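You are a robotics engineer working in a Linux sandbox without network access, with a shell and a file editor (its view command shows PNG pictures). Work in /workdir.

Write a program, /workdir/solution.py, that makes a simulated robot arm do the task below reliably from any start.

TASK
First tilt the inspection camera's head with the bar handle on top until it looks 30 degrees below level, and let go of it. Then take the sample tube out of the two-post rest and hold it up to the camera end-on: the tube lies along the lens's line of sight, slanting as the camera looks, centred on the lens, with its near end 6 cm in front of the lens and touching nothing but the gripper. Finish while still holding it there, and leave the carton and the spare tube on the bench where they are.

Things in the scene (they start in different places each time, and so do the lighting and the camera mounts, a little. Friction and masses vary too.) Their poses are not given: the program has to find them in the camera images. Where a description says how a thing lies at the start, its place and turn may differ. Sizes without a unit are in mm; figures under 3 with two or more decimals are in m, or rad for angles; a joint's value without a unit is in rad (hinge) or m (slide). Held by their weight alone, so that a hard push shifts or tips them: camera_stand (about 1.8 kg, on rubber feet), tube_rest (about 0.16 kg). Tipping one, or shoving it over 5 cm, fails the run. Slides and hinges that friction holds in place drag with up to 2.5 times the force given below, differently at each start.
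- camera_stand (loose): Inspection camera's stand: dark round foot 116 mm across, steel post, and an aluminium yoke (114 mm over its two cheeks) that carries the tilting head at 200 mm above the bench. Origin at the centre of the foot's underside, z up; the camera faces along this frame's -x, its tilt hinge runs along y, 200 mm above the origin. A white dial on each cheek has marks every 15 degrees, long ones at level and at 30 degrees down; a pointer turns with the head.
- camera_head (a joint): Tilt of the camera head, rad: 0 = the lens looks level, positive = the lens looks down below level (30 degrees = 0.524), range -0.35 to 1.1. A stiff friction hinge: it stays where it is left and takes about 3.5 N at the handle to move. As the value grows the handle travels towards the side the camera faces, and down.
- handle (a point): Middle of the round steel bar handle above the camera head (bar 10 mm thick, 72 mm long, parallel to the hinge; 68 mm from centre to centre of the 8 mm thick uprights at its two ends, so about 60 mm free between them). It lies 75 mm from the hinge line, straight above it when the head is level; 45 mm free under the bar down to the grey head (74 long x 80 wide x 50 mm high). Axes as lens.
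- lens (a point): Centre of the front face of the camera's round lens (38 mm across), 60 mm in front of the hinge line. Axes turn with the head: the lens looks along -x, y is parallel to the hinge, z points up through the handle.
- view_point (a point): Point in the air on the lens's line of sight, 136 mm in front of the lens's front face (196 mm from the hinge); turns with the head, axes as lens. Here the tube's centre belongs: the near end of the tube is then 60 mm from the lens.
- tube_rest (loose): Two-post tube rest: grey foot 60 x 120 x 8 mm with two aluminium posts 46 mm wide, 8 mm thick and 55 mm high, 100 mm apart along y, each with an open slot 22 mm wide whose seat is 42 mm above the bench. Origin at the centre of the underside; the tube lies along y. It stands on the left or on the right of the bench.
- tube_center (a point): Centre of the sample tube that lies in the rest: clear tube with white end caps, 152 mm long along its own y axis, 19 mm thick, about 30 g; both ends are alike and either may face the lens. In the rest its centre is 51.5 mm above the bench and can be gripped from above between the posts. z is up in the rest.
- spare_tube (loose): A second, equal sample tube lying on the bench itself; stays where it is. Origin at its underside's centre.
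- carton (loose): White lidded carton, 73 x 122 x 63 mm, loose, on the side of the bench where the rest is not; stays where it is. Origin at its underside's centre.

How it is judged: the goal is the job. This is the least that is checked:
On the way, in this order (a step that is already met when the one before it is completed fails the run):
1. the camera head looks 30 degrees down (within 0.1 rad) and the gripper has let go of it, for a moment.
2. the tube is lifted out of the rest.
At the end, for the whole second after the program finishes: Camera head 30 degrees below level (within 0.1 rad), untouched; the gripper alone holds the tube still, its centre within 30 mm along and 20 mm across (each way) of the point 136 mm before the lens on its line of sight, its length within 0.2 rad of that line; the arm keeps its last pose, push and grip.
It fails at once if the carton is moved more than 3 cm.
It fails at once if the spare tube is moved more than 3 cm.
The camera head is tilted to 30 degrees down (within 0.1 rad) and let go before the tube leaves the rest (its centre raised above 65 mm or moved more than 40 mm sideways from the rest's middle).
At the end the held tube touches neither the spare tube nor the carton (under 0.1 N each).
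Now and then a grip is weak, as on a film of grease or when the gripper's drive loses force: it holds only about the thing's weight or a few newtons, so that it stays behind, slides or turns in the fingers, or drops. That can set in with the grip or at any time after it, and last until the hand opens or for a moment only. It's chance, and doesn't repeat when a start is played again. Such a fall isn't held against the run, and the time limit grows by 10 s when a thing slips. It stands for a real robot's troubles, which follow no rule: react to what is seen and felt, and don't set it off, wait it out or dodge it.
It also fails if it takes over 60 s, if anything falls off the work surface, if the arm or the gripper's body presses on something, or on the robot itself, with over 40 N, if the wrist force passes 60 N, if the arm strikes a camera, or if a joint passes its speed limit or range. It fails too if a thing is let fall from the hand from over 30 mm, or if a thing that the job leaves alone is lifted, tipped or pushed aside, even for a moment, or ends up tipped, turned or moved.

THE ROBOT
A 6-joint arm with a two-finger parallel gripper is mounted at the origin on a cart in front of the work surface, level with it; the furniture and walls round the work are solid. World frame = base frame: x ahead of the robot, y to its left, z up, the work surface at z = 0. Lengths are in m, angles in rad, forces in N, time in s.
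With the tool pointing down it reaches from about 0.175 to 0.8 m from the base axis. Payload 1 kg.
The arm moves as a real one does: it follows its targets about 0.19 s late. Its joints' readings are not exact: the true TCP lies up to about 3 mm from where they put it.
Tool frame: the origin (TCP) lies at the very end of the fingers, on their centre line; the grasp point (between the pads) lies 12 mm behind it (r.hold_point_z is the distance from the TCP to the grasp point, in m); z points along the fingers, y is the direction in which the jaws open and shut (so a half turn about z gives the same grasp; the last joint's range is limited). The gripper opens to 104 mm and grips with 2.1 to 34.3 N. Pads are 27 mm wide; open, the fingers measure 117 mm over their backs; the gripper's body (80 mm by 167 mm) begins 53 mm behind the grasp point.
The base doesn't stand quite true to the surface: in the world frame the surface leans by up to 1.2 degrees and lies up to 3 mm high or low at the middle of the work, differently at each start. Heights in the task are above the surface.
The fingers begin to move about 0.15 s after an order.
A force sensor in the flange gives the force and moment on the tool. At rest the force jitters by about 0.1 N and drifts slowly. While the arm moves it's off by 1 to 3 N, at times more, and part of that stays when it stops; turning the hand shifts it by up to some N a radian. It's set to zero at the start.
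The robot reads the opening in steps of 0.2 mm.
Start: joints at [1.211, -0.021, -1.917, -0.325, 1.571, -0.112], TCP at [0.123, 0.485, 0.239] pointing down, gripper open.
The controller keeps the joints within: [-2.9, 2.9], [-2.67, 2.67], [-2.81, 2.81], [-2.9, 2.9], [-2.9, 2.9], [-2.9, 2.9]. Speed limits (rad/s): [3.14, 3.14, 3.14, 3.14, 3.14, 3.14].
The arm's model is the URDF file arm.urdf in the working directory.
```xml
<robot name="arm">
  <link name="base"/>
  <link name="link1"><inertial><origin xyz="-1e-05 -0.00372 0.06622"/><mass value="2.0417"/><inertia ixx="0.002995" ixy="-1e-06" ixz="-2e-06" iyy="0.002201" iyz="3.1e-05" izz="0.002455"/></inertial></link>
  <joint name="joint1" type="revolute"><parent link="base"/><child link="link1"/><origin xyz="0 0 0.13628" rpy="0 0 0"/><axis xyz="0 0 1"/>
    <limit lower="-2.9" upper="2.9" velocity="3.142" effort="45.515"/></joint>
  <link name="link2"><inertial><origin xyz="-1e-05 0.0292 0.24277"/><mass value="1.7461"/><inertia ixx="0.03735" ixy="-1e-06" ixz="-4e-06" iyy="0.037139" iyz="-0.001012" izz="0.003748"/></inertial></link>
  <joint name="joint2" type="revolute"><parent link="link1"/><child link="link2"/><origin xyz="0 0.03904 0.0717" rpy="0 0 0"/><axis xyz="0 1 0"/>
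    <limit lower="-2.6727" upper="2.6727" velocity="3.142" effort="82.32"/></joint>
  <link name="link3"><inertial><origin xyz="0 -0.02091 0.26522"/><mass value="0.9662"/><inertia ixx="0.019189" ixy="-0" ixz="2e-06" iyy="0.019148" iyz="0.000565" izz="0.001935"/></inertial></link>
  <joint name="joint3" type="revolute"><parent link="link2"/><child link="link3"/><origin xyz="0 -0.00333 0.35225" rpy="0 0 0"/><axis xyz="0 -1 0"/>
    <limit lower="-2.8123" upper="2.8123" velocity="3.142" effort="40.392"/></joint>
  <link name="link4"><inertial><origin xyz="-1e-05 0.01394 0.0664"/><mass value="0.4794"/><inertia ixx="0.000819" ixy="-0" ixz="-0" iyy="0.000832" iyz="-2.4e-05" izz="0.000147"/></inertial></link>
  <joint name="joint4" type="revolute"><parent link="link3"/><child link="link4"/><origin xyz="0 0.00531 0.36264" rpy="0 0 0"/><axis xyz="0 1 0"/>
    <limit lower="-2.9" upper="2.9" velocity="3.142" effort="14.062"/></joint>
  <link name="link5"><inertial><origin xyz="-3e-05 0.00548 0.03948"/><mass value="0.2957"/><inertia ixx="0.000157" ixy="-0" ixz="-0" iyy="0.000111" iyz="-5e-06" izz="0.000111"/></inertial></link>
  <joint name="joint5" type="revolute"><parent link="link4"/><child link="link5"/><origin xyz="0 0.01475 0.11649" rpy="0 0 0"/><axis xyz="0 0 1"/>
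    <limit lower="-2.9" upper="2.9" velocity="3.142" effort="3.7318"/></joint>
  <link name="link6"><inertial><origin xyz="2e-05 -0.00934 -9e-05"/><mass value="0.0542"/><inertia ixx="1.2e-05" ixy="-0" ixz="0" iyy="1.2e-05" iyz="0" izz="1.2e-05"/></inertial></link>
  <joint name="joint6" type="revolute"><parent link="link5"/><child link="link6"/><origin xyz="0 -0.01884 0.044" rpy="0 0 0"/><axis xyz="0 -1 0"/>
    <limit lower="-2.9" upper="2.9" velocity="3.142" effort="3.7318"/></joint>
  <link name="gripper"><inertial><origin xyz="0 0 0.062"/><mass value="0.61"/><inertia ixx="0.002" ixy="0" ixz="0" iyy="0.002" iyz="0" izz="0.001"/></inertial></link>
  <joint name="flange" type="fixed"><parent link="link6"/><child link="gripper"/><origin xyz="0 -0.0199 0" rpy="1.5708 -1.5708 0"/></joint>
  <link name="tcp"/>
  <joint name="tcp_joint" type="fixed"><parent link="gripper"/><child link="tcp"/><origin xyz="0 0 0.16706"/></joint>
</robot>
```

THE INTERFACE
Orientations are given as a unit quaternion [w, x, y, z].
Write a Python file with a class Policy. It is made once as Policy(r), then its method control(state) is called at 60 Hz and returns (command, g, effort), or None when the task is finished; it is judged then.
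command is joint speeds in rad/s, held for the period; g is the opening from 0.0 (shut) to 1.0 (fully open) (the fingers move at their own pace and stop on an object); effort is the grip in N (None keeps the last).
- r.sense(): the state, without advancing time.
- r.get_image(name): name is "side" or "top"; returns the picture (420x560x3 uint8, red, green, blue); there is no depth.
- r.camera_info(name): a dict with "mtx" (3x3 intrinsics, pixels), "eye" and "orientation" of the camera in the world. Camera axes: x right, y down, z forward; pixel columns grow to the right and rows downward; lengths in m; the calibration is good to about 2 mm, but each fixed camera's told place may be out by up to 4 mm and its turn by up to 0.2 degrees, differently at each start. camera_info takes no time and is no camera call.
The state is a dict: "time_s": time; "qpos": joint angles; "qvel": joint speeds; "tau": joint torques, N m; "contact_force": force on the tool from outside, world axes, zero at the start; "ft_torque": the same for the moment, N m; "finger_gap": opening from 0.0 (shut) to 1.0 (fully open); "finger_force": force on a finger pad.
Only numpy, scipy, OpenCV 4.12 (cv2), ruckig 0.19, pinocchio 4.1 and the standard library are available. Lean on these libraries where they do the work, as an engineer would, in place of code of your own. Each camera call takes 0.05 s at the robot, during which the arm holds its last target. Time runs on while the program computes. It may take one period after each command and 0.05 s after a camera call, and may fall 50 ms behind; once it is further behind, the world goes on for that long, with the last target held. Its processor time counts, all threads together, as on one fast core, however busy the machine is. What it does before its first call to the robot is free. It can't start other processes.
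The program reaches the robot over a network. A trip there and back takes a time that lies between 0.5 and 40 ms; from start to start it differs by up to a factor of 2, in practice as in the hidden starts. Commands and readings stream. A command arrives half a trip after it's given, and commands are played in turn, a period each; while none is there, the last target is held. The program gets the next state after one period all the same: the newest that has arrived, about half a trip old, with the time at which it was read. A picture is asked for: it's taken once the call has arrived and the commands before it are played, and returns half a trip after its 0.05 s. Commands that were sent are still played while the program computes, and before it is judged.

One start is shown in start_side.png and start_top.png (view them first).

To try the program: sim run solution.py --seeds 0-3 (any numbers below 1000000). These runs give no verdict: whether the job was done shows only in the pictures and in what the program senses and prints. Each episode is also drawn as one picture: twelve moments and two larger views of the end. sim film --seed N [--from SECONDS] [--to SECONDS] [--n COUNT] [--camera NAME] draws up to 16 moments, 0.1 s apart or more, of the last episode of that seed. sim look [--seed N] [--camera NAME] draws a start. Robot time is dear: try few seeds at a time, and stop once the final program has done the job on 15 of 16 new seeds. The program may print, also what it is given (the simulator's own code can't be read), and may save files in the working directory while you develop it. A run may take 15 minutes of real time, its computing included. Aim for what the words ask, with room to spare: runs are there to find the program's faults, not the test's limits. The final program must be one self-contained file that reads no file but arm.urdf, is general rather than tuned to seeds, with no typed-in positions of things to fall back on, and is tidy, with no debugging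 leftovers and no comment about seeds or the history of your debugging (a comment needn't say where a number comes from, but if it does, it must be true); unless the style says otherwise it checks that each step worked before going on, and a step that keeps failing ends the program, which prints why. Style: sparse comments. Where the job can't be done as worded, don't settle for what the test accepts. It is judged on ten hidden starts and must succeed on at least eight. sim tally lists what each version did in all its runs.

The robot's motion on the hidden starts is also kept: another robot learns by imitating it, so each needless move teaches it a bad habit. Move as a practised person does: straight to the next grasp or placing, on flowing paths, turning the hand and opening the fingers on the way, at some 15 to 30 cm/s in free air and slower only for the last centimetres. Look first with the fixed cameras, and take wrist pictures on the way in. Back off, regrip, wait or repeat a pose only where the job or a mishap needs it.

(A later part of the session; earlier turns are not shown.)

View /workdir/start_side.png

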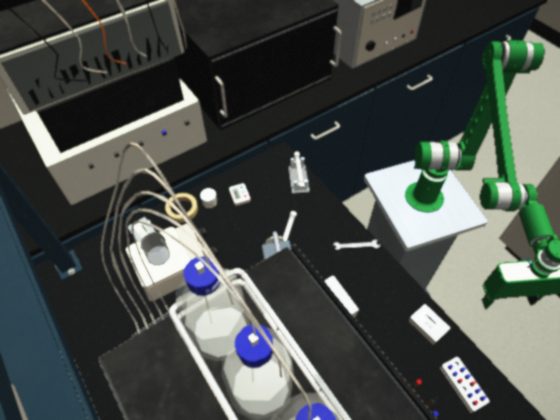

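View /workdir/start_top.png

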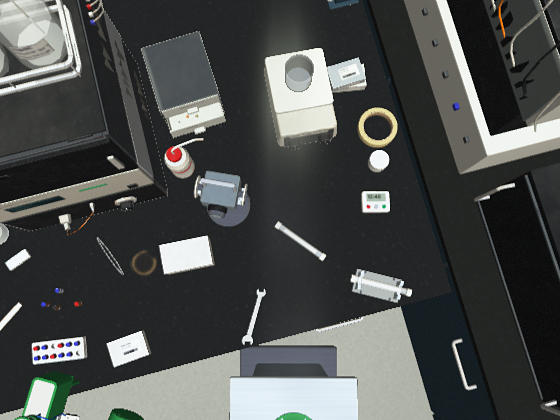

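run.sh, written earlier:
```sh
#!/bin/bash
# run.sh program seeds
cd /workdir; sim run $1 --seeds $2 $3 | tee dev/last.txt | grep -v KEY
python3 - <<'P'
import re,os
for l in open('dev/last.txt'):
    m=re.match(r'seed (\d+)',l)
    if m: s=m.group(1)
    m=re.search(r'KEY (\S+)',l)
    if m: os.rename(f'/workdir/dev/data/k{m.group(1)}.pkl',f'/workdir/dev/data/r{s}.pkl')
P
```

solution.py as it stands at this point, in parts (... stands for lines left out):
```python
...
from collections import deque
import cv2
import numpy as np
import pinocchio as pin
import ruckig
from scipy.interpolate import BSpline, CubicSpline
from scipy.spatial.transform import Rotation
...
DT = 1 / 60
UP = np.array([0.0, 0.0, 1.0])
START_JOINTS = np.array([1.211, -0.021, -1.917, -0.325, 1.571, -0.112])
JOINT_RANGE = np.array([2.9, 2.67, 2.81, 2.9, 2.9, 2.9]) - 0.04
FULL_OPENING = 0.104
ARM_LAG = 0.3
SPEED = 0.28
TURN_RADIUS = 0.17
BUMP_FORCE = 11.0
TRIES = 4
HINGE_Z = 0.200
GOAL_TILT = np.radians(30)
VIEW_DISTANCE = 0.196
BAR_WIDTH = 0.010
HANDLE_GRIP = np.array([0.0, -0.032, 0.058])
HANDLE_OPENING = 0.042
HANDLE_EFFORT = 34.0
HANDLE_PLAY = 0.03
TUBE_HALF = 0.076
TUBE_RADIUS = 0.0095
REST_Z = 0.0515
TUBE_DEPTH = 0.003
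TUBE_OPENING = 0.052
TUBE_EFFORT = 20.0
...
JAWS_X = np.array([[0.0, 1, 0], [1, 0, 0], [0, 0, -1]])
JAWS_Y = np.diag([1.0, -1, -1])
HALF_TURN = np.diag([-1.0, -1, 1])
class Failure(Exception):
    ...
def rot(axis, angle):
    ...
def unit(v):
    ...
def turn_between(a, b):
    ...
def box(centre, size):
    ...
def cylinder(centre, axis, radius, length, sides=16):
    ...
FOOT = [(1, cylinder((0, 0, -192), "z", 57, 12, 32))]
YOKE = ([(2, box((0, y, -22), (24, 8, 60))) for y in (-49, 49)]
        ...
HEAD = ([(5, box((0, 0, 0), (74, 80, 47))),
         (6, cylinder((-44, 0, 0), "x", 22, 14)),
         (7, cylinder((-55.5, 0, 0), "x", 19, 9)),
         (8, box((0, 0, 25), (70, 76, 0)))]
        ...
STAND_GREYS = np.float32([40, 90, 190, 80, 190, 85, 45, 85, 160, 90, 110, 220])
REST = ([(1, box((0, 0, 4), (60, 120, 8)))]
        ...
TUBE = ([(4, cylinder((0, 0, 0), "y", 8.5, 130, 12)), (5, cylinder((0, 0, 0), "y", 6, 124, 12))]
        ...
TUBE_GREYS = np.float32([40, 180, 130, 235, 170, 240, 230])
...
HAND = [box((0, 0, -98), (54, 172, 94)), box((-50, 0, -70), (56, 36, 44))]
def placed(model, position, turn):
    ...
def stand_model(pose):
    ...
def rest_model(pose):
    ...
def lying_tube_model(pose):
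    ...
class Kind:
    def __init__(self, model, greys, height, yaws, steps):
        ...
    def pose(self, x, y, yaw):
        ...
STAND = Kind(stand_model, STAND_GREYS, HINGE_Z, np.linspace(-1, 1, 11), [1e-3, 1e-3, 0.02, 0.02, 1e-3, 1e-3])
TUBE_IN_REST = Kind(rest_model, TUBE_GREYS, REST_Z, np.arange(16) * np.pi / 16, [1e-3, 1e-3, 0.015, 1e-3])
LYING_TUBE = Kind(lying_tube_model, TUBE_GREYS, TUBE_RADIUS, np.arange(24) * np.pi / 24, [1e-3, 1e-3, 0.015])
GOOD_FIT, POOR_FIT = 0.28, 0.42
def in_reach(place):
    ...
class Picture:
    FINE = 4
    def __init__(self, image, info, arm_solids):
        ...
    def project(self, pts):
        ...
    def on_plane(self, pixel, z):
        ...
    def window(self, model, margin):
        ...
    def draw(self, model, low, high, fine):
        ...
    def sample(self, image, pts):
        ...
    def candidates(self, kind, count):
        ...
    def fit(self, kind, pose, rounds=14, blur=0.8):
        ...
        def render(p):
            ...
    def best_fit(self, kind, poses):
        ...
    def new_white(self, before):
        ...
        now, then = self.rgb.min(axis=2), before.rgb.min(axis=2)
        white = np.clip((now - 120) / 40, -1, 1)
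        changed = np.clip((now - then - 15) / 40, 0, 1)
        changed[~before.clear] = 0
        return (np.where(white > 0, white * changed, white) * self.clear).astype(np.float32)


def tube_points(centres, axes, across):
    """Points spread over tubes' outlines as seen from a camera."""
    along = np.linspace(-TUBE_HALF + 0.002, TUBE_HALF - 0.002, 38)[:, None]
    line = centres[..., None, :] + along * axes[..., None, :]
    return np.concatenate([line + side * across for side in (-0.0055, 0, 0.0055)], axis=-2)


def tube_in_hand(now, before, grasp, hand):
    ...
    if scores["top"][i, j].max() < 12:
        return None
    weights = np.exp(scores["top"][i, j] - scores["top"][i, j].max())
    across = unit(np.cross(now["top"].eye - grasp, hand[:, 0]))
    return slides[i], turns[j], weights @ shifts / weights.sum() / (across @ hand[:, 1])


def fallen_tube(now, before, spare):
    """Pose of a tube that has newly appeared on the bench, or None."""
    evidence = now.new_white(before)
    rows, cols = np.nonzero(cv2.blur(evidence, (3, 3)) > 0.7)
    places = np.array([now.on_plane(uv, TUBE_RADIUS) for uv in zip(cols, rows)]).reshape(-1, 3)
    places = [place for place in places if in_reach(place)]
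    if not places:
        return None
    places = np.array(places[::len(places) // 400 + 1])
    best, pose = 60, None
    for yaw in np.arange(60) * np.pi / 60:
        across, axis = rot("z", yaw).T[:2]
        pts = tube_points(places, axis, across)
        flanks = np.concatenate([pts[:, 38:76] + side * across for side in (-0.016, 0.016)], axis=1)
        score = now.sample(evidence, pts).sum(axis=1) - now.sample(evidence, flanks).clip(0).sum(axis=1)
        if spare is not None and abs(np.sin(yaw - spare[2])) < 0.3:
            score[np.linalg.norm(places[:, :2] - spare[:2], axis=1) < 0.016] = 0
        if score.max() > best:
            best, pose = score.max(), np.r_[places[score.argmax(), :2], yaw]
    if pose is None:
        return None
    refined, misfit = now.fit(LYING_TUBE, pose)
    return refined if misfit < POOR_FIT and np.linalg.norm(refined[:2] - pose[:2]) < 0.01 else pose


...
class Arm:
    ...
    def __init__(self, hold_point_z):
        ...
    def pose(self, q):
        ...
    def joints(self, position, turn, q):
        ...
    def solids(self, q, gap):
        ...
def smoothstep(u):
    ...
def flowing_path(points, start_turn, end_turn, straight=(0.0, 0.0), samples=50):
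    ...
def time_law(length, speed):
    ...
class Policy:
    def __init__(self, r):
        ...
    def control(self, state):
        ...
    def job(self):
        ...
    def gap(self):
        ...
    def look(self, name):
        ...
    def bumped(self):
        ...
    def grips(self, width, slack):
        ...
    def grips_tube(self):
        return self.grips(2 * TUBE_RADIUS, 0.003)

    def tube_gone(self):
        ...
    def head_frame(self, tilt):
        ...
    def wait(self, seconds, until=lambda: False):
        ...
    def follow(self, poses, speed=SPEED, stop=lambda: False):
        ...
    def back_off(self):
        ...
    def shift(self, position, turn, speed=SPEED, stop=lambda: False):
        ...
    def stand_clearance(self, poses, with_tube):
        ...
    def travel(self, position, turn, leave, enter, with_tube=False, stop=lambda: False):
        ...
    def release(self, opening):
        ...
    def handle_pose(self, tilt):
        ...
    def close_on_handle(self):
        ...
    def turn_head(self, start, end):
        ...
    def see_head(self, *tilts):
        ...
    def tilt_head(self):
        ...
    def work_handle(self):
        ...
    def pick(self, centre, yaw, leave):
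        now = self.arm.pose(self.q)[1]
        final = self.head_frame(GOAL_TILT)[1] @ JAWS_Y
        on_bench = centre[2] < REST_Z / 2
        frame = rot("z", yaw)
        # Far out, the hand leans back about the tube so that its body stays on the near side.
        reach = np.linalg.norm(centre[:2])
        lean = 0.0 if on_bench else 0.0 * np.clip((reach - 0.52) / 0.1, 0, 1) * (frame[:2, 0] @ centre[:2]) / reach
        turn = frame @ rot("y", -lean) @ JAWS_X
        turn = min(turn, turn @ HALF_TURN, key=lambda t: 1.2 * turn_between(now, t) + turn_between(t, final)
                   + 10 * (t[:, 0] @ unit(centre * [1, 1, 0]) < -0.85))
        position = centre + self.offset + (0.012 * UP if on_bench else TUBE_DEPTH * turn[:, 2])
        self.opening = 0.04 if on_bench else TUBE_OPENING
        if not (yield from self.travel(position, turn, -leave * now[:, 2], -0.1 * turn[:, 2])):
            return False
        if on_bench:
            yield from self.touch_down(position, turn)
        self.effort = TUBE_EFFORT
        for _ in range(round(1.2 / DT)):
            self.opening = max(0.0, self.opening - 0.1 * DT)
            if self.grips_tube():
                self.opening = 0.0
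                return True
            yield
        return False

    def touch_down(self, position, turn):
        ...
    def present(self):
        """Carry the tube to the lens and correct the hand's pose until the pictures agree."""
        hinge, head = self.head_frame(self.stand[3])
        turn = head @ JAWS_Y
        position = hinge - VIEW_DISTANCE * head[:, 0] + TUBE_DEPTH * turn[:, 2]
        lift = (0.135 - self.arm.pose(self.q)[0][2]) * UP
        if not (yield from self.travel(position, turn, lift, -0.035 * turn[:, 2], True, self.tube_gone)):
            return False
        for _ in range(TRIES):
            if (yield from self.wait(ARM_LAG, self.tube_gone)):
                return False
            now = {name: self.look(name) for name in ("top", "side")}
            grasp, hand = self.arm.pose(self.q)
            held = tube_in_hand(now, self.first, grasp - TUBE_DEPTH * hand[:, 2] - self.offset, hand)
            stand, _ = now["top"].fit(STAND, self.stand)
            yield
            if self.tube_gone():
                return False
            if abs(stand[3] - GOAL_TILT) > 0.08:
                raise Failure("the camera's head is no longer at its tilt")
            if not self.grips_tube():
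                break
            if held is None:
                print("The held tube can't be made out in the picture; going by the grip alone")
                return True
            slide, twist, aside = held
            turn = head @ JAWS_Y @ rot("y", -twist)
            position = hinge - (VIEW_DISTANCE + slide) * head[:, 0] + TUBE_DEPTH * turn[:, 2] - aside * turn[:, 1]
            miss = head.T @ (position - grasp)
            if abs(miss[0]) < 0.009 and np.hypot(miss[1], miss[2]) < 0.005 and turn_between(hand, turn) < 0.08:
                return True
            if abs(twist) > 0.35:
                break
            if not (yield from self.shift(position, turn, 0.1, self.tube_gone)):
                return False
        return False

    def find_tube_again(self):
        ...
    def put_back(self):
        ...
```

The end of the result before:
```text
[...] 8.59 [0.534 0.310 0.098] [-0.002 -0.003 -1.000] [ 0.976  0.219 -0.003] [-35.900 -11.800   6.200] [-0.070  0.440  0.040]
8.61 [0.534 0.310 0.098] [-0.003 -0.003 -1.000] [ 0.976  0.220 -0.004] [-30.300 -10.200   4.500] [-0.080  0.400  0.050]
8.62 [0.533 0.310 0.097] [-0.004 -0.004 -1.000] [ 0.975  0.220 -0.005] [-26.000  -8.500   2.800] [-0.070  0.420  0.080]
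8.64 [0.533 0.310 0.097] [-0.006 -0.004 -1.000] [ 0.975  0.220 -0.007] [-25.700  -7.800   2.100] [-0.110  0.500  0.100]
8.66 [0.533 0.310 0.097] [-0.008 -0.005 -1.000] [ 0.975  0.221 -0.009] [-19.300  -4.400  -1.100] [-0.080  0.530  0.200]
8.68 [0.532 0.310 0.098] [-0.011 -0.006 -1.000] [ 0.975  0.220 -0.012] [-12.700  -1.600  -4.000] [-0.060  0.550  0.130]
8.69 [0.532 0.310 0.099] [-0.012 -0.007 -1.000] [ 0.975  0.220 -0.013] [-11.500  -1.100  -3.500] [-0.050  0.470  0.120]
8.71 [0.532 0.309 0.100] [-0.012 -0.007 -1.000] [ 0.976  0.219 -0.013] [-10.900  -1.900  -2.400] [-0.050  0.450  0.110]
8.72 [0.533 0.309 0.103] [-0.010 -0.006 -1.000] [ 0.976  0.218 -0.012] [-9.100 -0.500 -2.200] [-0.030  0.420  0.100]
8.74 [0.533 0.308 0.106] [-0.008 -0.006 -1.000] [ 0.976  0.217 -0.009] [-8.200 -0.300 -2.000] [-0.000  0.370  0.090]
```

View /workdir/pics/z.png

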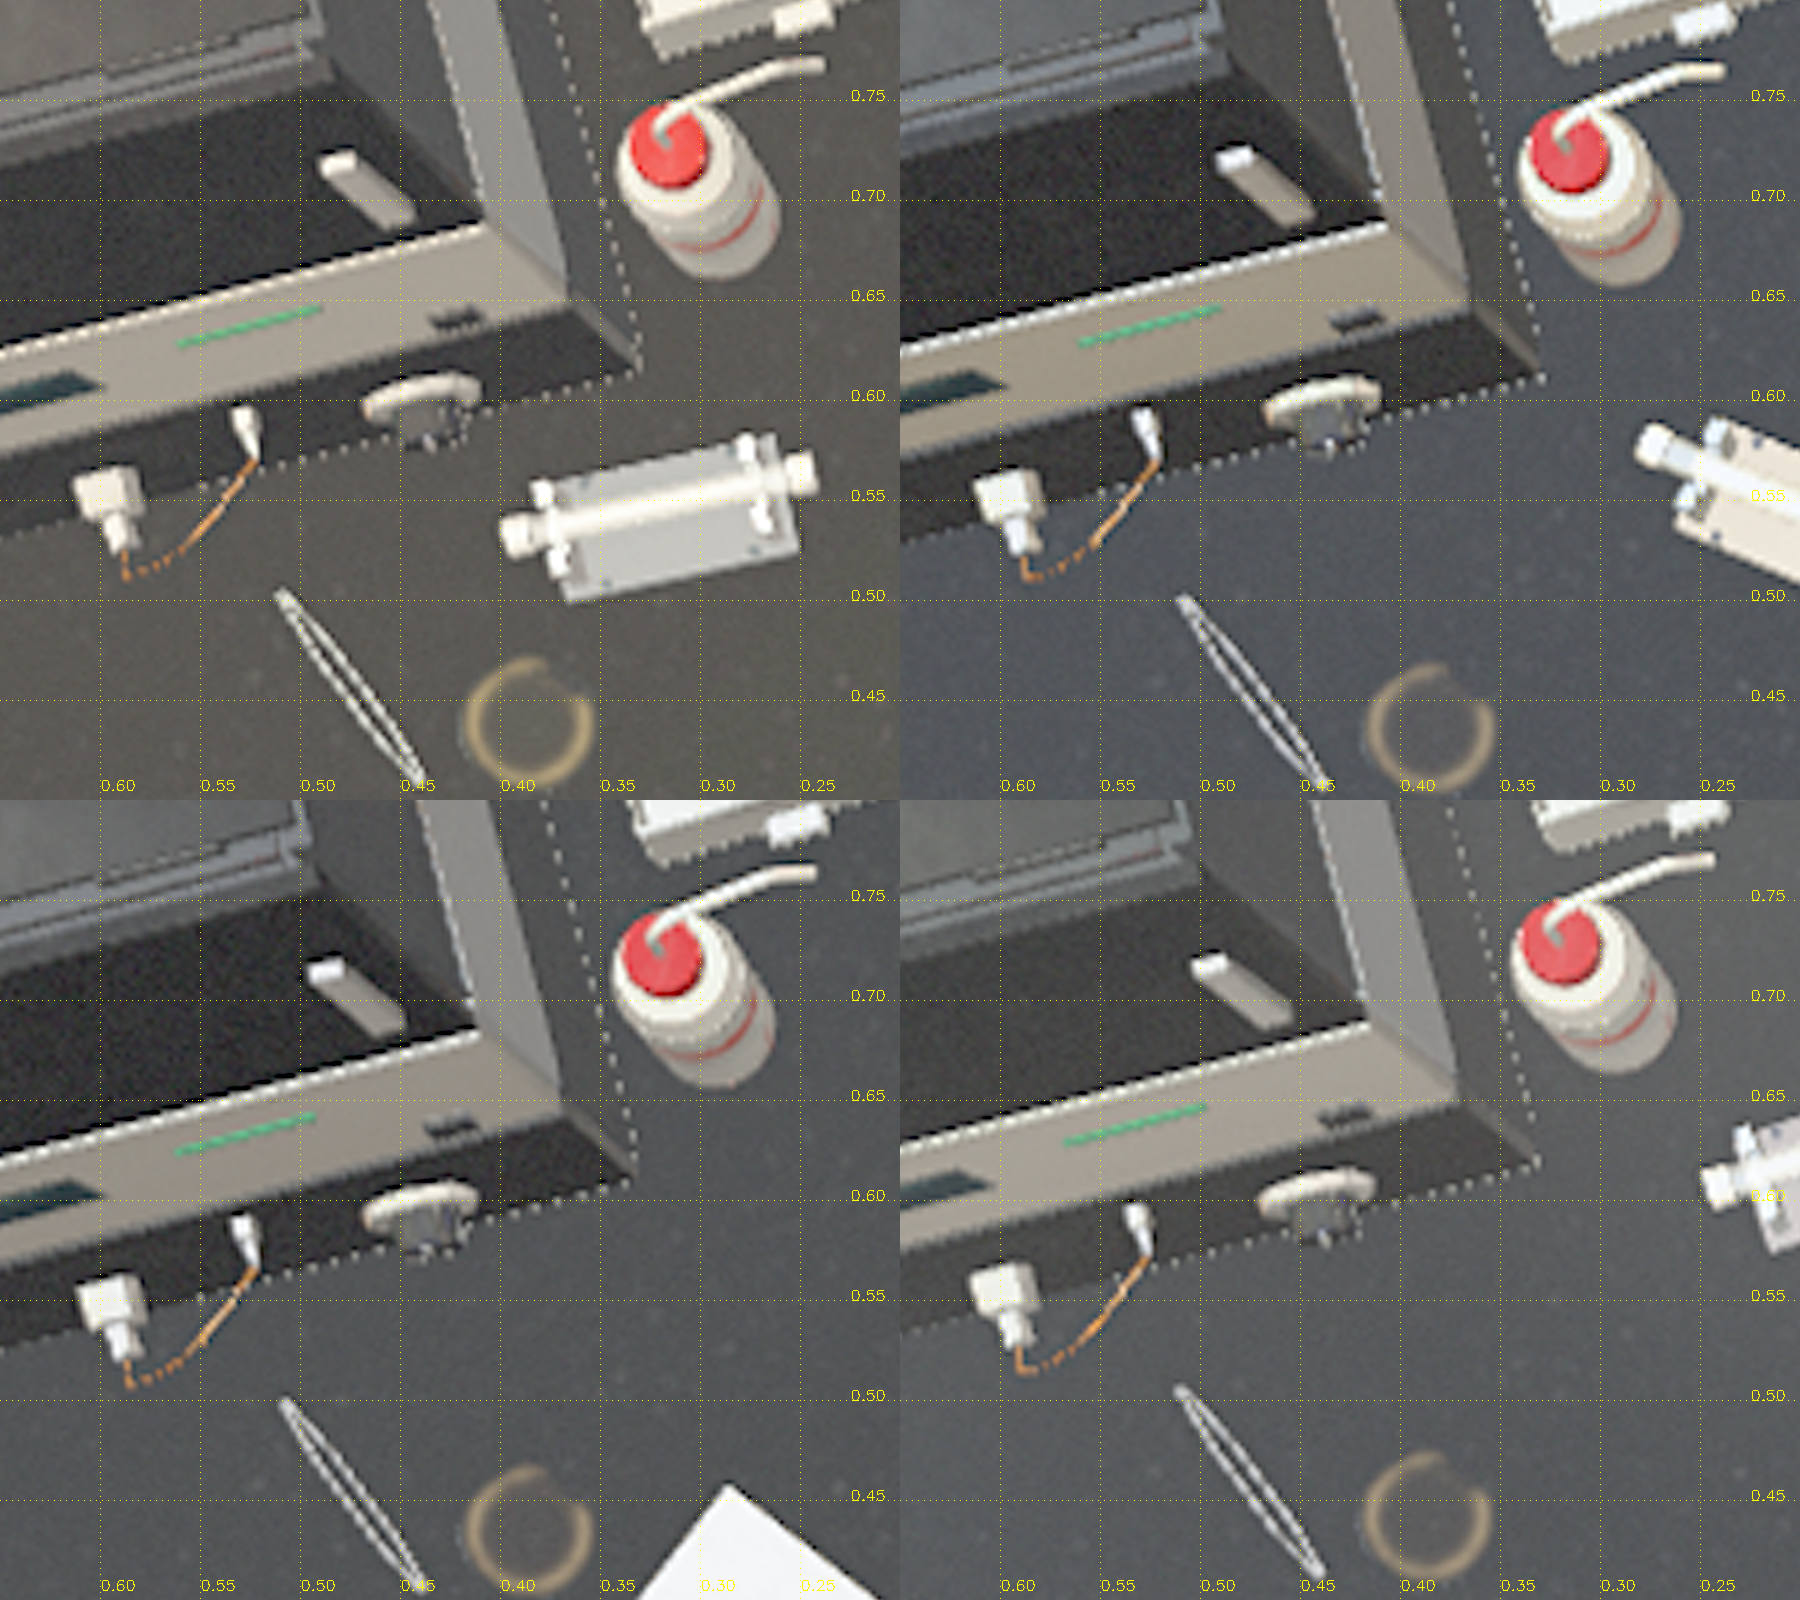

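```bash
cd /workdir; cat > dev/e2.py <<'E'
import sys,pickle;sys.path.insert(0,'.')
from solution import *
A=Arm(.0115);ims=[]
for s in sys.argv[1:]:
    log,ex=pickle.load(open(f'dev/data/r{s}.pkl','rb'));pics=ex['pics']
    mk=lambda p:Picture(p[2],p[3],A.solids(p[4],p[5]))
    first={p[0]:mk(p) for p in pics[:2]};now={p[0]:mk(p) for p in pics[-2:]};p=pics[-1]
    g,R=A.pose(p[6]);g=g-TUBE_DEPTH*R[:,2]-p[7];h=tube_in_hand(now,first,g,R);print(s,h);row=[]
    sp=ex['sp'];hd=rot('z',sp[2])@rot('y',-sp[3]);H=np.r_[sp[:2],.2]
    for c in('top','side'):
        P=now[c];u,v=P.project(g+.04*R[:,0]).astype(int);k=5;lo=np.array([u-45,v-45])
        for src in (P.rgb[...,::-1],np.dstack([P.new_white(first[c])*127+127]*3)):
            im=cv2.resize(src[v-45:v+45,u-45:u+45].astype(np.uint8),None,fx=k,fy=k,interpolation=cv2.INTER_CUBIC)
            dot=lambda x,col:cv2.circle(im,tuple(((P.project(x)-lo+.5)*k-.5).round().astype(int)),2,col,-1)
            for t in np.linspace(-.076,.076,5):
                if h: dot(g+(h[0]+t)*(np.cos(h[1])*R[:,0]-np.sin(h[1])*R[:,2])+h[2]*R[:,1],(0,0,255))
                dot(H-(.196+t)*hd[:,0],(255,0,0))
            dot(H-.06*hd[:,0],(255,255,0));dot(H+.075*hd[:,2]+.036*hd[:,1],(255,255,0))
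            row.append(im)
    ims.append(np.hstack(row))
cv2.imwrite('pics/z.png',np.vstack(ims))
E
python3 dev/e2.py 2 3 4 5
```

View /workdir/pics/z.png

```text
2 (np.float64(0.0024999999999999953), np.float64(0.09999999999999998), np.float64(-0.0019843535914778666))
3 (np.float64(0.009999999999999995), np.float64(0.050000000000000044), np.float64(0.005634613515814653))
4 (np.float64(0.0049999999999999975), np.float64(0.050000000000000044), np.float64(-0.0019221661620953422))
5 (np.float64(0.0024999999999999953), np.float64(0.050000000000000044), np.float64(-1.0677921802629692e-05))
```

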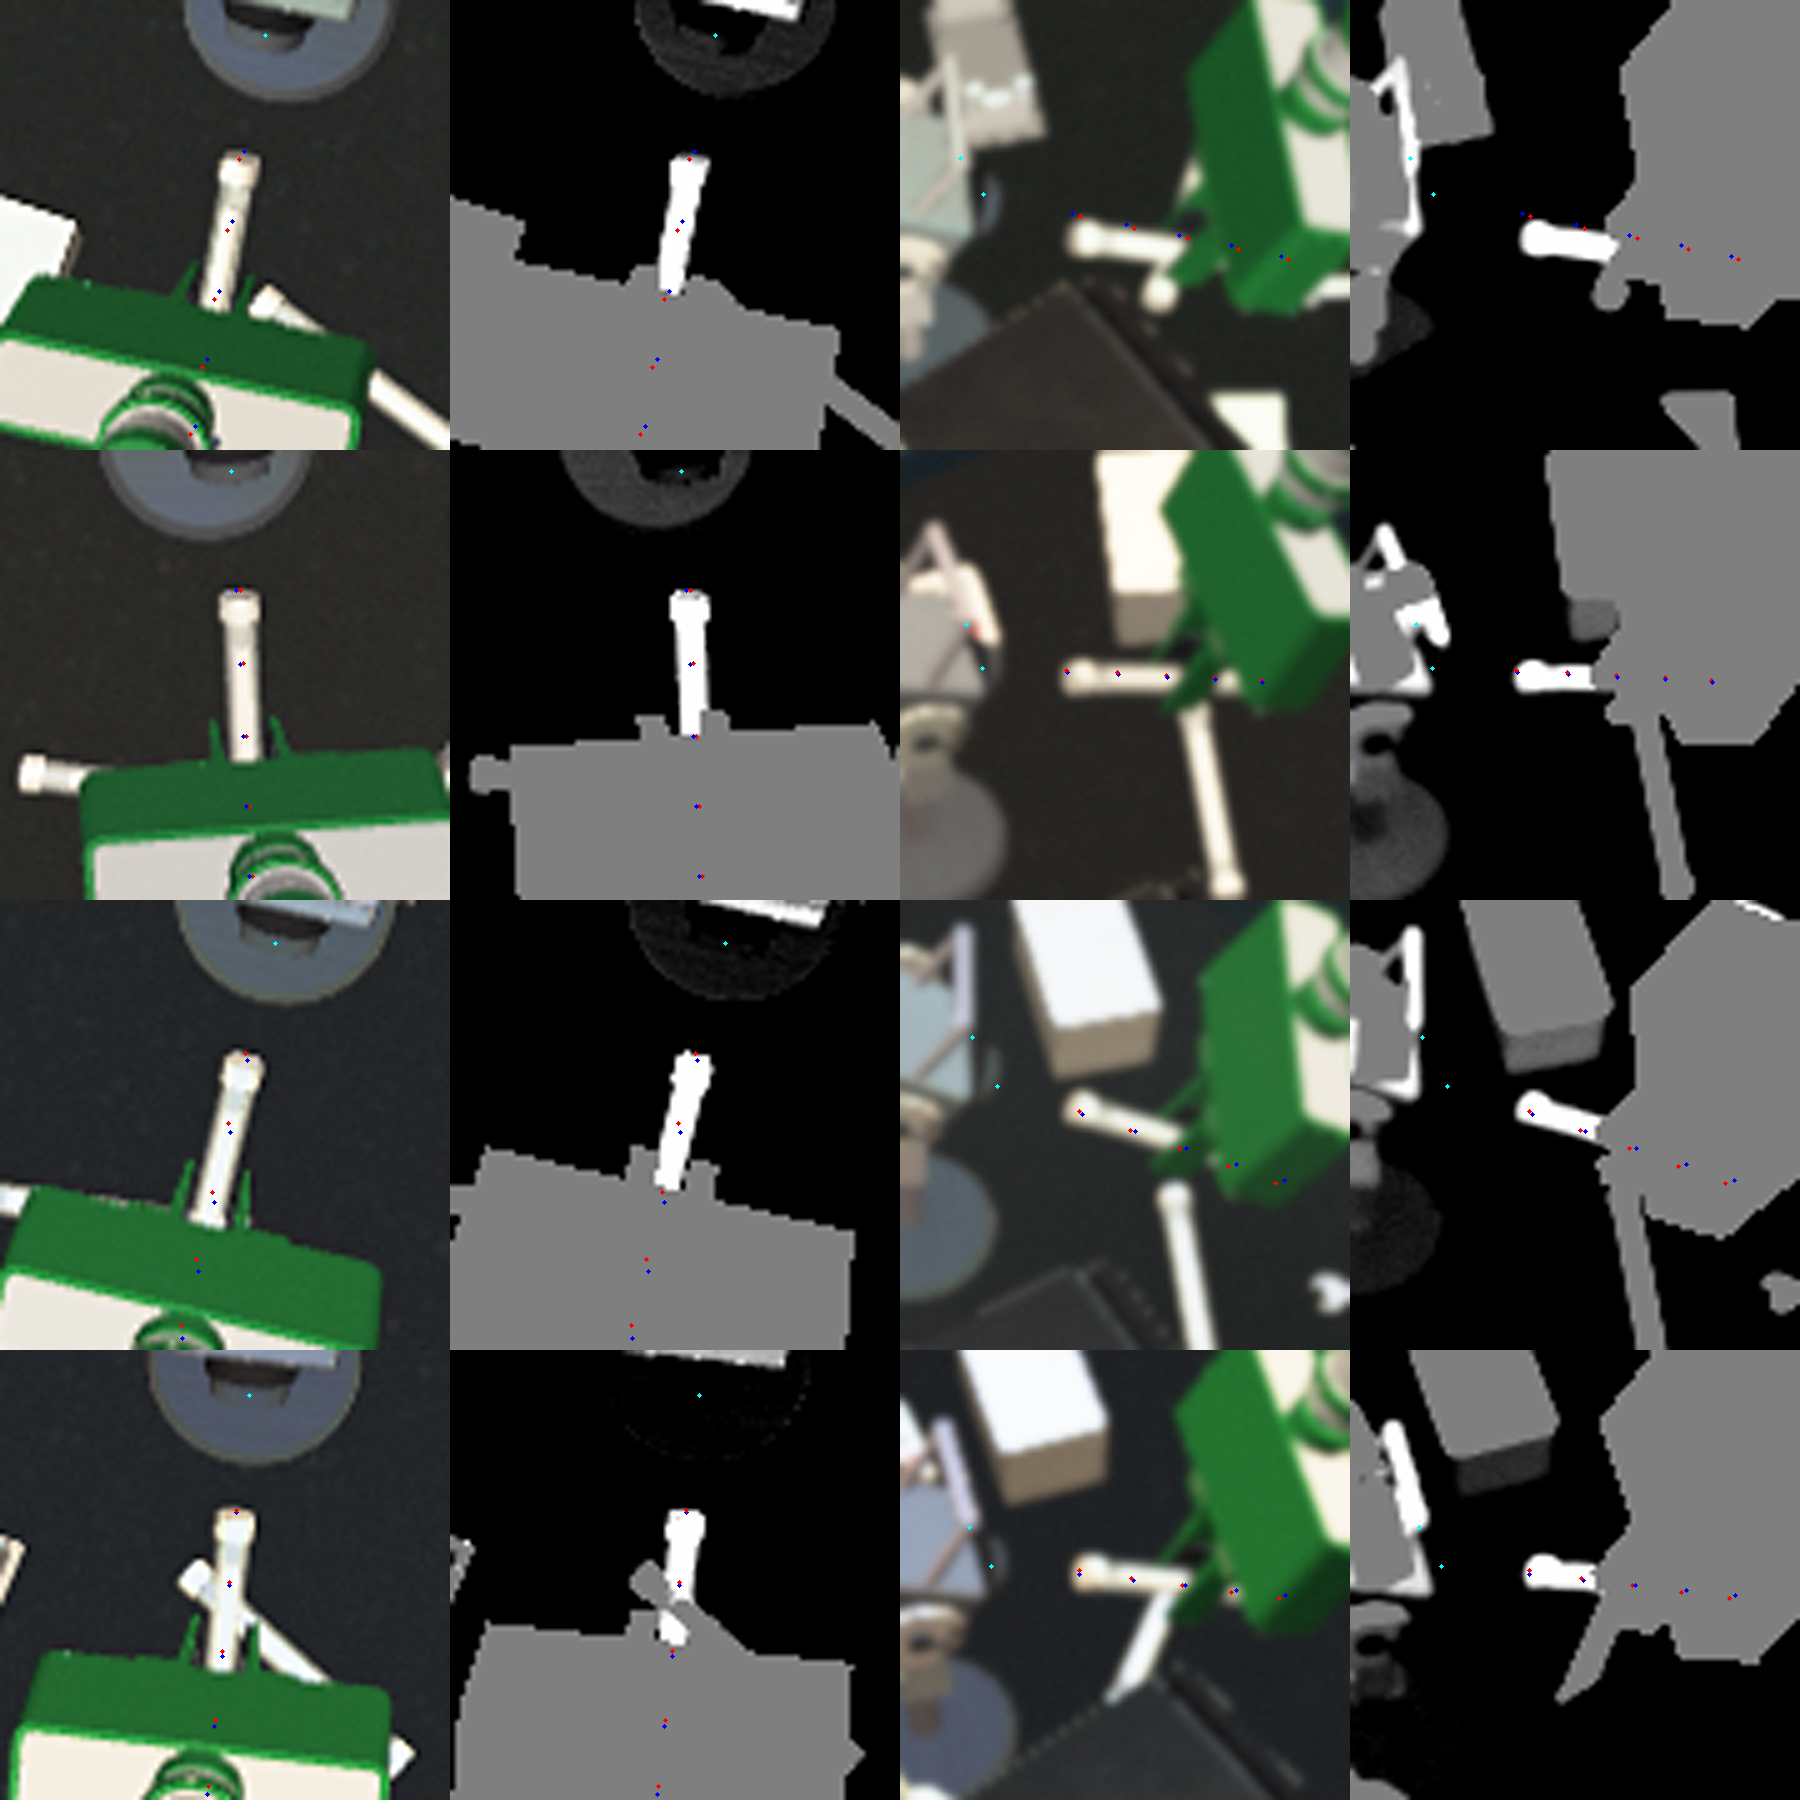

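```bash
cd /workdir; python3 - <<'E'
s=open('solution.py').read()
a=s.index("def tube_points");b=s.index("def fallen_tube")
s=s[:a]+'''def tube_points(centres, axes, across, half=TUBE_HALF):
    """Points spread over tubes' outlines as seen from a camera."""
    line = centres[..., None, :] + np.linspace(-half, half, 38)[:, None] * axes[..., None, :]
    return np.concatenate([line + side * across for side in (-0.007, 0, 0.007)], axis=-2)


def tube_in_hand(now, before, grasp, hand):
    """How the held tube has slid and turned, and how far to the side the top camera sees it."""
    slides, turns = np.linspace(-0.06, 0.06, 41), np.linspace(-0.9, 0.9, 25)
    axes = np.cos(turns)[:, None] * hand[:, 0] - np.sin(turns)[:, None] * hand[:, 2]
    centres = grasp + slides[:, None, None] * axes

    def scores(name, shifts):
        picture = now[name]
        evidence = picture.new_white(before[name])
        across = unit(np.cross(picture.eye - grasp, hand[:, 0]))
        # The slanting end face makes the outline a little longer than the axis.
        uv = picture.project(tube_points(centres, axes, across, TUBE_HALF + 0.003)).astype(np.float32)
        step = picture.project(grasp + 0.01 * across) - picture.project(grasp)
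        sums = [cv2.remap(evidence, uv.reshape(-1, uv.shape[-2], 2) + np.float32(100 * shift * step), None,
                          cv2.INTER_LINEAR).sum(axis=1) for shift in shifts]
        foreshortening = np.linalg.norm(np.cross(axes, unit(picture.eye - grasp)), axis=1)
        return np.stack(sums, axis=1).reshape(len(slides), len(turns), -1) * foreshortening[:, None], across

    shifts = np.linspace(-0.012, 0.012, 13)
    top, across = scores("top", shifts)
    total = top.max(axis=2) - 30 * np.abs(slides)[:, None] - 12 * np.abs(turns)
    # The side view is often partly blocked, so it only has a say in the turn.
    side = scores("side", np.linspace(-0.018, 0.018, 13))[0].max(axis=(0, 2))
    if side.max() > 15:
        total += side
    i, j = np.unravel_index(total.argmax(), total.shape)
    if top[i, j].max() < 10:
        return None
    weights = np.exp((top[i, j] - top[i, j].max()) / 2)
    return slides[i], turns[j], weights @ shifts / weights.sum() / (across @ hand[:, 1])


'''+s[b:]
a=s.index("    def pick(");b=s.index("        position = centre + self.offset")
s=s[:a]+'''    def tube_grasp(self, centre, yaw, most_lean):
        """The hand's turn for the tube: least turning, leaning about the tube only if its body needs room."""
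        now = self.arm.pose(self.q)[1]
        final = self.head_frame(GOAL_TILT)[1] @ JAWS_Y

        def cost(option):
            lean, turn = option
            if self.arm.joints(centre, turn, self.q) is None:
                return np.inf
            reach = np.linalg.norm((np.vstack(HAND) @ turn.T + centre)[:, :2], axis=1).max()
            crowding = max(reach - FREE_RADIUS, 0) + max(0.015 - self.stand_clearance([(centre, turn)], False)[0], 0)
            return 1.2 * turn_between(now, turn) + turn_between(turn, final) + 4 * abs(lean) + 200 * crowding

        leans = np.linspace(-most_lean, most_lean, 15)
        return min(((lean, rot("z", yaw) @ rot("y", lean) @ JAWS_X @ flip)
                    for lean in leans for flip in (np.eye(3), HALF_TURN)), key=cost)[1]

    def pick(self, centre, yaw, leave):
        now = self.arm.pose(self.q)[1]
        on_bench = centre[2] < REST_Z / 2
        turn = self.tube_grasp(centre + self.offset, yaw, 0.2 if on_bench else 0.5)
'''+s[b:]
s=s.replace("return self.grips(2 * TUBE_RADIUS, 0.003)","return self.grips(2 * TUBE_RADIUS + 0.002, 0.006)")
s=s.replace("TRIES = 4\n","TRIES = 4\n# Tall equipment stands on the bench beyond this distance from the base.\nFREE_RADIUS = 0.68\n")
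s=s.replace("            slide, twist, aside = held\n","            slide, twist, aside = held\n")
open('solution.py','w').write(s)
E
python3 dev/e2.py 1 2 3 4 5; cat solution.py dev/wrap.py > dev/p.py; dev/run.sh dev/p.py 0,6-15 | grep -v drawn
```

```text
1 (np.float64(-0.005999999999999998), np.float64(-1.1102230246251565e-16), np.float64(-0.004484672661814932))
2 (np.float64(-0.005999999999999998), np.float64(-1.1102230246251565e-16), np.float64(-0.002321807396998413))
3 (np.float64(0.0), np.float64(-1.1102230246251565e-16), np.float64(0.006101457089529661))
4 (np.float64(-0.0029999999999999957), np.float64(-1.1102230246251565e-16), np.float64(-0.0015054535443889796))
5 (np.float64(-0.0029999999999999957), np.float64(-1.1102230246251565e-16), np.float64(-0.0008150310364563254))
seed 0: ran (14.01 s, 0.24 s of it while the program computed)
  peaks (forces smoothed over 0.04 s; joint_speed as a share of its limit): {'wrist_N': 6.65, 'joint_speed': 0.37}
  printed:
        fit [ 0.6429 -0.0575 -0.2958  0.1204  0.0025  0.0017] 0.145
        fit [ 0.5424  0.3123  0.2142 -0.0035] 0.197
      3.83-4.54 close_on_handle -> True gap 8.4 ff 34.2
      4.54-5.91 turn_head -> True gap 8.4 ff 34.0
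        fit [ 0.6426 -0.0578 -0.2958  0.5192  0.0019  0.0011] 0.25
      6.23-9.35 pick -> True gap 24.0 ff 20.2
        tube_in_hand (np.float64(-0.005999999999999998), np.float64(-1.1102230246251565e-16), np.float64(-0.001764585372263831)) 0.092s
        fit [ 0.6437 -0.0577 -0.2952  0.5055  0.0019  0.0019] 0.248
      9.35-12.67 present -> True gap 23.8 ff 20.0
    Done: the tube is held before the lens
        offset [-3.482   1.0611  0.    ] q [-0.09  0.38 -2.45 -1.77  1.47  0.18] t 12.67
seed 6: ran (13.52 s, 0.2 s of it while the program computed)
  peaks (forces smoothed over 0.04 s; joint_speed as a share of its limit): {'wrist_N': 6.86, 'joint_speed': 0.59}
  printed:
        fit [ 0.6216  0.0104 -0.0694  0.1726 -0.0005  0.0003] 0.151
        fit [ 0.3873 -0.2862  0.4463  0.0028] 0.186
      3.57-4.28 close_on_handle -> True gap 8.2 ff 34.0
      4.28-5.57 turn_head -> True gap 8.2 ff 34.0
        fit [ 0.6219  0.0103 -0.075   0.5348 -0.0005  0.0002] 0.23
      5.88-8.90 pick -> True gap 18.7 ff 20.0
        tube_in_hand (np.float64(-0.0029999999999999957), np.float64(-0.07500000000000007), np.float64(0.0017568647167600917)) 0.084s
        fit [ 0.6226  0.0104 -0.069   0.5361 -0.0015  0.0004] 0.237
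      8.90-12.18 present -> True gap 18.7 ff 20.0
    Done: the tube is held before the lens
        offset [-1.0764  0.0749  0.    ] q [-0.07  0.38 -2.53 -1.87  1.57  0.  ] t 12.18
seed 7: ran (14.99 s, 0.42 s of it while the program computed)
  peaks (forces smoothed over 0.04 s; joint_speed as a share of its limit): {'wrist_N': 4.45, 'joint_speed': 0.59}
  printed:
        fit [ 0.6337  0.0809 -0.1669 -0.0347  0.0028  0.0027] 0.189
        fit [ 0.4486 -0.1556  0.6399 -0.    ] 0.2
      3.52-4.24 close_on_handle -> True gap 8.2 ff 34.0
      4.24-5.83 turn_head -> True gap 8.2 ff 34.0
        fit [ 0.6337  0.0807 -0.1603  0.5311  0.0011  0.0021] 0.303
      6.20-9.07 pick -> True gap 18.9 ff 20.0
        tube_in_hand (np.float64(-0.0029999999999999957), np.float64(-0.15000000000000002), np.float64(0.0018218531348612981)) 0.084s
        fit [ 0.6349  0.0808 -0.1584  0.5268  0.0018  0.0029] 0.258
        tube_in_hand (np.float64(0.0), np.float64(-0.07500000000000007), np.float64(0.0014650990822345274)) 0.076s
        fit [ 0.635   0.0808 -0.1583  0.527   0.0017  0.0029] 0.258
      9.07-13.66 present -> True gap 18.9 ff 20.0
    Done: the tube is held before the lens
        offset [0. 0. 0.] q [ 0.2   0.53 -2.44 -2.05  1.35  0.29] t 13.66
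seed 8: ran (13.83 s, 0.35 s of it while the program computed)
  peaks (forces smoothed over 0.04 s; joint_speed as a share of its limit): {'wrist_N': 6.76, 'joint_speed': 0.38}
  printed:
        fit [ 0.6487  0.0847  0.1709  0.1384  0.0006 -0.0002] 0.165
        fit [0.3741 0.2374 2.619  0.0004] 0.2
      3.60-4.32 close_on_handle -> True gap 8.2 ff 34.1
      4.32-5.65 turn_head -> True gap 8.2 ff 34.0
        fit [ 0.6493  0.0852  0.1763  0.5276 -0.0004 -0.0014] 0.253
      5.97-8.95 pick -> True gap 18.7 ff 20.0
        tube_in_hand (np.float64(-0.0029999999999999957), np.float64(-1.1102230246251565e-16), np.float64(0.006158414577640008)) 0.084s
        fit [ 0.6497  0.0849  0.1712  0.5283 -0.0003 -0.0003] 0.255
        tube_in_hand (np.float64(-0.0029999999999999957), np.float64(-1.1102230246251565e-16), np.float64(0.003898158575657535)) 0.070s
        fit [ 0.6497  0.0849  0.1712  0.5284 -0.0003 -0.0004] 0.256
      8.95-12.50 present -> True gap 18.7 ff 20.0
    Done: the tube is held before the lens
        offset [0. 0. 0.] q [-0.03  0.39 -2.43 -1.77  1.67 -0.18] t 12.5
seed 9: ran (13.08 s, 0.3 s of it while the program computed)
  peaks (forces smoothed over 0.04 s; joint_speed as a share of its limit): {'wrist_N': 7.41, 'joint_speed': 0.47}
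  printed:
        fit [ 0.6216  0.0249  0.1636  0.076  -0.0008 -0.0014] 0.177
        fit [ 0.4871 -0.2478  2.8212 -0.0035] 0.204
      3.66-4.38 close_on_handle -> True gap 8.4 ff 34.2
      4.38-5.81 turn_head -> True gap 8.4 ff 34.1
        fit [ 0.6222  0.0256  0.1663  0.5167 -0.0015 -0.0025] 0.271
      6.19-8.99 pick -> True gap 18.7 ff 19.4
        tube_in_hand (np.float64(0.0), np.float64(-1.1102230246251565e-16), np.float64(0.0035422210435052)) 0.082s
        fit [ 0.6231  0.0251  0.1609  0.5161 -0.0022 -0.0017] 0.283
      8.99-11.74 present -> True gap 18.7 ff 20.0
    Done: the tube is held before the lens
        offset [-4.7316 -0.781   0.    ] q [-0.21  0.32 -2.54 -1.77  1.75 -0.33] t 11.74
seed 10: ran (14.14 s, 0.33 s of it while the program computed)
  peaks (forces smoothed over 0.04 s; joint_speed as a share of its limit): {'wrist_N': 8.71, 'joint_speed': 0.37}
  printed:
        fit [ 0.6111  0.0239 -0.212   0.0112 -0.0006  0.0012] 0.181
        fit [ 0.3897  0.241  -0.0494  0.0053] 0.193
      3.57-4.27 close_on_handle -> True gap 8.4 ff 34.2
      4.27-5.78 turn_head -> True gap 8.4 ff 34.0
        fit [ 0.6123  0.0236 -0.2057  0.5235 -0.0023  0.0013] 0.225
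      6.08-8.94 pick -> True gap 18.7 ff 19.6
        tube_in_hand (np.float64(-0.008999999999999994), np.float64(-1.1102230246251565e-16), np.float64(-0.002302660388633897)) 0.088s
        fit [ 0.6128  0.0236 -0.2064  0.5274 -0.0023  0.0014] 0.275
        tube_in_hand (np.float64(-0.008999999999999994), np.float64(-1.1102230246251565e-16), np.float64(-0.0007311273204203176)) 0.076s
        fit [ 0.6128  0.0236 -0.2067  0.5268 -0.0022  0.0014] 0.275
      8.94-12.82 present -> True gap 18.7 ff 20.0
    Done: the tube is held before the lens
        offset [-0.1397  0.0301  0.    ] q [ 0.05  0.34 -2.51 -1.78  1.44  0.22] t 12.82
seed 11: ran (13.18 s, 0.25 s of it while the program computed)
  peaks (forces smoothed over 0.04 s; joint_speed as a share of its limit): {'wrist_N': 4.93, 'joint_speed': 0.52}
  printed:
        fit [ 0.5934  0.0719 -0.2836 -0.104   0.0057  0.0001] 0.174
        fit [0.4231 0.3098 1.0099 0.0041] 0.237
      3.48-4.19 close_on_handle -> True gap 8.4 ff 34.3
      4.19-5.88 turn_head -> True gap 8.2 ff 34.0
        fit [ 0.5946  0.0715 -0.2892  0.531   0.0053 -0.0008] 0.321
      6.20-9.48 pick -> True gap 18.7 ff 19.0
        tube_in_hand (np.float64(0.0), np.float64(-1.1102230246251565e-16), np.float64(0.0031488118034321126)) 0.078s
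        fit [ 0.5953  0.0709 -0.2921  0.5253  0.0038  0.0007] 0.301
      9.48-11.84 present -> True gap 18.7 ff 20.0
    Done: the tube is held before the lens
        offset [ 2.9556 -0.8614  0.    ] q [ 0.25  0.34 -2.5  -1.74  1.31  0.48] t 11.84
seed 12: ran (14.24 s, 0.33 s of it while the program computed)
  peaks (forces smoothed over 0.04 s; joint_speed as a share of its limit): {'wrist_N': 5.9, 'joint_speed': 0.58}
  printed:
        fit [ 0.6647  0.1056 -0.1963 -0.0181  0.0045 -0.002 ] 0.175
        fit [ 0.421  -0.197   0.663  -0.0012] 0.196
      3.55-4.27 close_on_handle -> True gap 8.4 ff 34.2
      4.27-5.83 turn_head -> True gap 8.4 ff 34.0
        fit [ 0.665   0.1059 -0.1872  0.5253 -0.0029 -0.0029] 0.262
      6.26-9.38 pick -> True gap 18.7 ff 19.0
        tube_in_hand (np.float64(-0.005999999999999998), np.float64(-0.07500000000000007), np.float64(-0.0017678524965927004)) 0.073s
        fit [ 0.6659  0.1053 -0.188   0.5154  0.0035 -0.0016] 0.237
      9.38-12.90 present -> True gap 18.7 ff 20.0
    Done: the tube is held before the lens
        offset [-0.1401  0.0279  0.    ] q [ 0.24  0.44 -2.31 -1.66  1.36  0.37] t 12.9
seed 13: ran (13.8 s, 0.33 s of it while the program computed)
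  peaks (forces smoothed over 0.04 s; joint_speed as a share of its limit): {'wrist_N': 10.46, 'joint_speed': 0.43}
  printed:
        fit [ 0.4858 -0.2243 -0.4477 -0.156   0.0043 -0.002 ] 0.415
        fit [ 0.6636 -0.0287 -0.1424 -0.1373  0.0016  0.0008] 0.157
        fit [ 0.6226  0.1674  0.3224 -0.0011] 0.191
      3.99-4.71 close_on_handle -> True gap 8.4 ff 34.0
      4.71-6.47 turn_head -> True gap 8.4 ff 34.1
        fit [ 0.6655 -0.029  -0.1383  0.5142 -0.0004 -0.0001] 0.225
      6.79-9.47 pick -> True gap 24.6 ff 20.4
        tube_in_hand (np.float64(-0.0029999999999999957), np.float64(-1.1102230246251565e-16), np.float64(-0.003286324323137616)) 0.075s
        fit [ 0.6656 -0.0292 -0.1406  0.5192 -0.0002  0.001 ] 0.231
      9.47-12.47 present -> True gap 24.4 ff 20.0
    Done: the tube is held before the lens
        offset [-5.0896  0.7299  0.    ] q [-0.12  0.39 -2.41 -1.75  1.56  0.02] t 12.47
seed 14: ran (12.83 s, 0.22 s of it while the program computed)
  peaks (forces smoothed over 0.04 s; joint_speed as a share of its limit): {'wrist_N': 4.66, 'joint_speed': 0.57}
  printed:
        fit [ 0.6547 -0.001   0.2189  0.0817  0.0031 -0.0018] 0.162
        fit [ 0.4832 -0.1088  0.5165 -0.    ] 0.187
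      3.79-4.51 close_on_handle -> True gap 8.4 ff 34.2
      4.51-5.92 turn_head -> True gap 8.4 ff 34.0
        fit [ 0.6543 -0.0008  0.221   0.5245  0.0033 -0.0034] 0.225
      6.25-8.77 pick -> True gap 18.7 ff 19.1
        tube_in_hand (np.float64(-0.005999999999999998), np.float64(-1.1102230246251565e-16), np.float64(-0.0007920587170465779)) 0.078s
        fit [ 0.6556 -0.0007  0.2142  0.5294  0.0025 -0.0022] 0.218
      8.77-11.49 present -> True gap 18.7 ff 20.0
    Done: the tube is held before the lens
        offset [0. 0. 0.] q [-0.29  0.37 -2.42 -1.69  1.82 -0.45] t 11.49
seed 15: ran (24.39 s, 1.32 s of it while the program computed)
  peaks (forces smoothed over 0.04 s; joint_speed as a share of its limit): {'wrist_N': 8.51, 'joint_speed': 0.34}
  printed:
        fit [ 0.6181  0.1601 -0.2777  0.0431  0.0016  0.0035] 0.222
        fit [0.4646 0.3026 0.2087 0.0047] 0.213
      3.27-3.98 close_on_handle -> True gap 8.4 ff 34.2
      3.98-5.45 turn_head -> True gap 8.4 ff 34.1
        fit [ 0.6187  0.1608 -0.2754  0.5163 -0.0029  0.0022] 0.443
        fit [ 0.6171  0.1617 -0.2636 -0.3058  0.0025  0.0021] 0.719
        fit [ 0.6173  0.1605 -0.2704  0.4108  0.0024  0.0033] 0.404
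        fit [ 0.6194  0.1602 -0.271   0.5195  0.0003  0.0035] 0.291
        fit [ 0.6193  0.1601 -0.2706  0.5207  0.0003  0.0035] 0.293
      9.12-9.84 close_on_handle -> True gap 8.4 ff 34.2
      9.84-10.56 turn_head -> True gap 8.4 ff 34.0
        fit [ 0.6184  0.1606 -0.2726  0.5205 -0.0026  0.0022] 0.445
        fit [ 0.6173  0.1617 -0.2658 -0.3028  0.0023  0.0021] 0.715
        fit [ 0.6176  0.1605 -0.2722  0.4223  0.0021  0.0033] 0.394
        fit [ 0.6193  0.1602 -0.2673  0.5178  0.0004  0.0035] 0.289
        fit [ 0.6193  0.1602 -0.2672  0.5195  0.0004  0.0035] 0.291
      14.20-14.92 close_on_handle -> True gap 8.4 ff 34.2
      14.92-15.63 turn_head -> True gap 8.4 ff 34.0
        fit [ 0.6183  0.1606 -0.2711  0.5192 -0.0034  0.002 ] 0.455
        fit [ 0.6172  0.1617 -0.2654 -0.3031  0.0023  0.0021] 0.715
        fit [ 0.6177  0.1605 -0.2713  0.426   0.0021  0.0033] 0.389
        fit [ 0.6193  0.1602 -0.2677  0.5177  0.0004  0.0034] 0.289
        fit [ 0.6193  0.1602 -0.2669  0.5196  0.0004  0.0035] 0.29
      19.27-19.98 close_on_handle -> True gap 8.4 ff 34.2
      19.98-20.70 turn_head -> True gap 8.4 ff 34.0
        fit [ 0.6183  0.1607 -0.2716  0.519  -0.0033  0.002 ] 0.452
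        fit [ 0.6172  0.1617 -0.2657 -0.3044  0.0023  0.0021] 0.715
        fit [ 0.6175  0.1605 -0.2713  0.4202  0.0022  0.0032] 0.392
        fit [ 0.6193  0.1602 -0.267   0.5177  0.0004  0.0035] 0.289
        fit [ 0.6193  0.1602 -0.267   0.519   0.0004  0.0035] 0.291
    Stopped: the camera's head doesn't reach its tilt
        offset [-2.48    0.6911  0.    ] q [ 0.33 -0.3  -2.3  -0.9   1.27 -1.04] t 22.68
11 run
```

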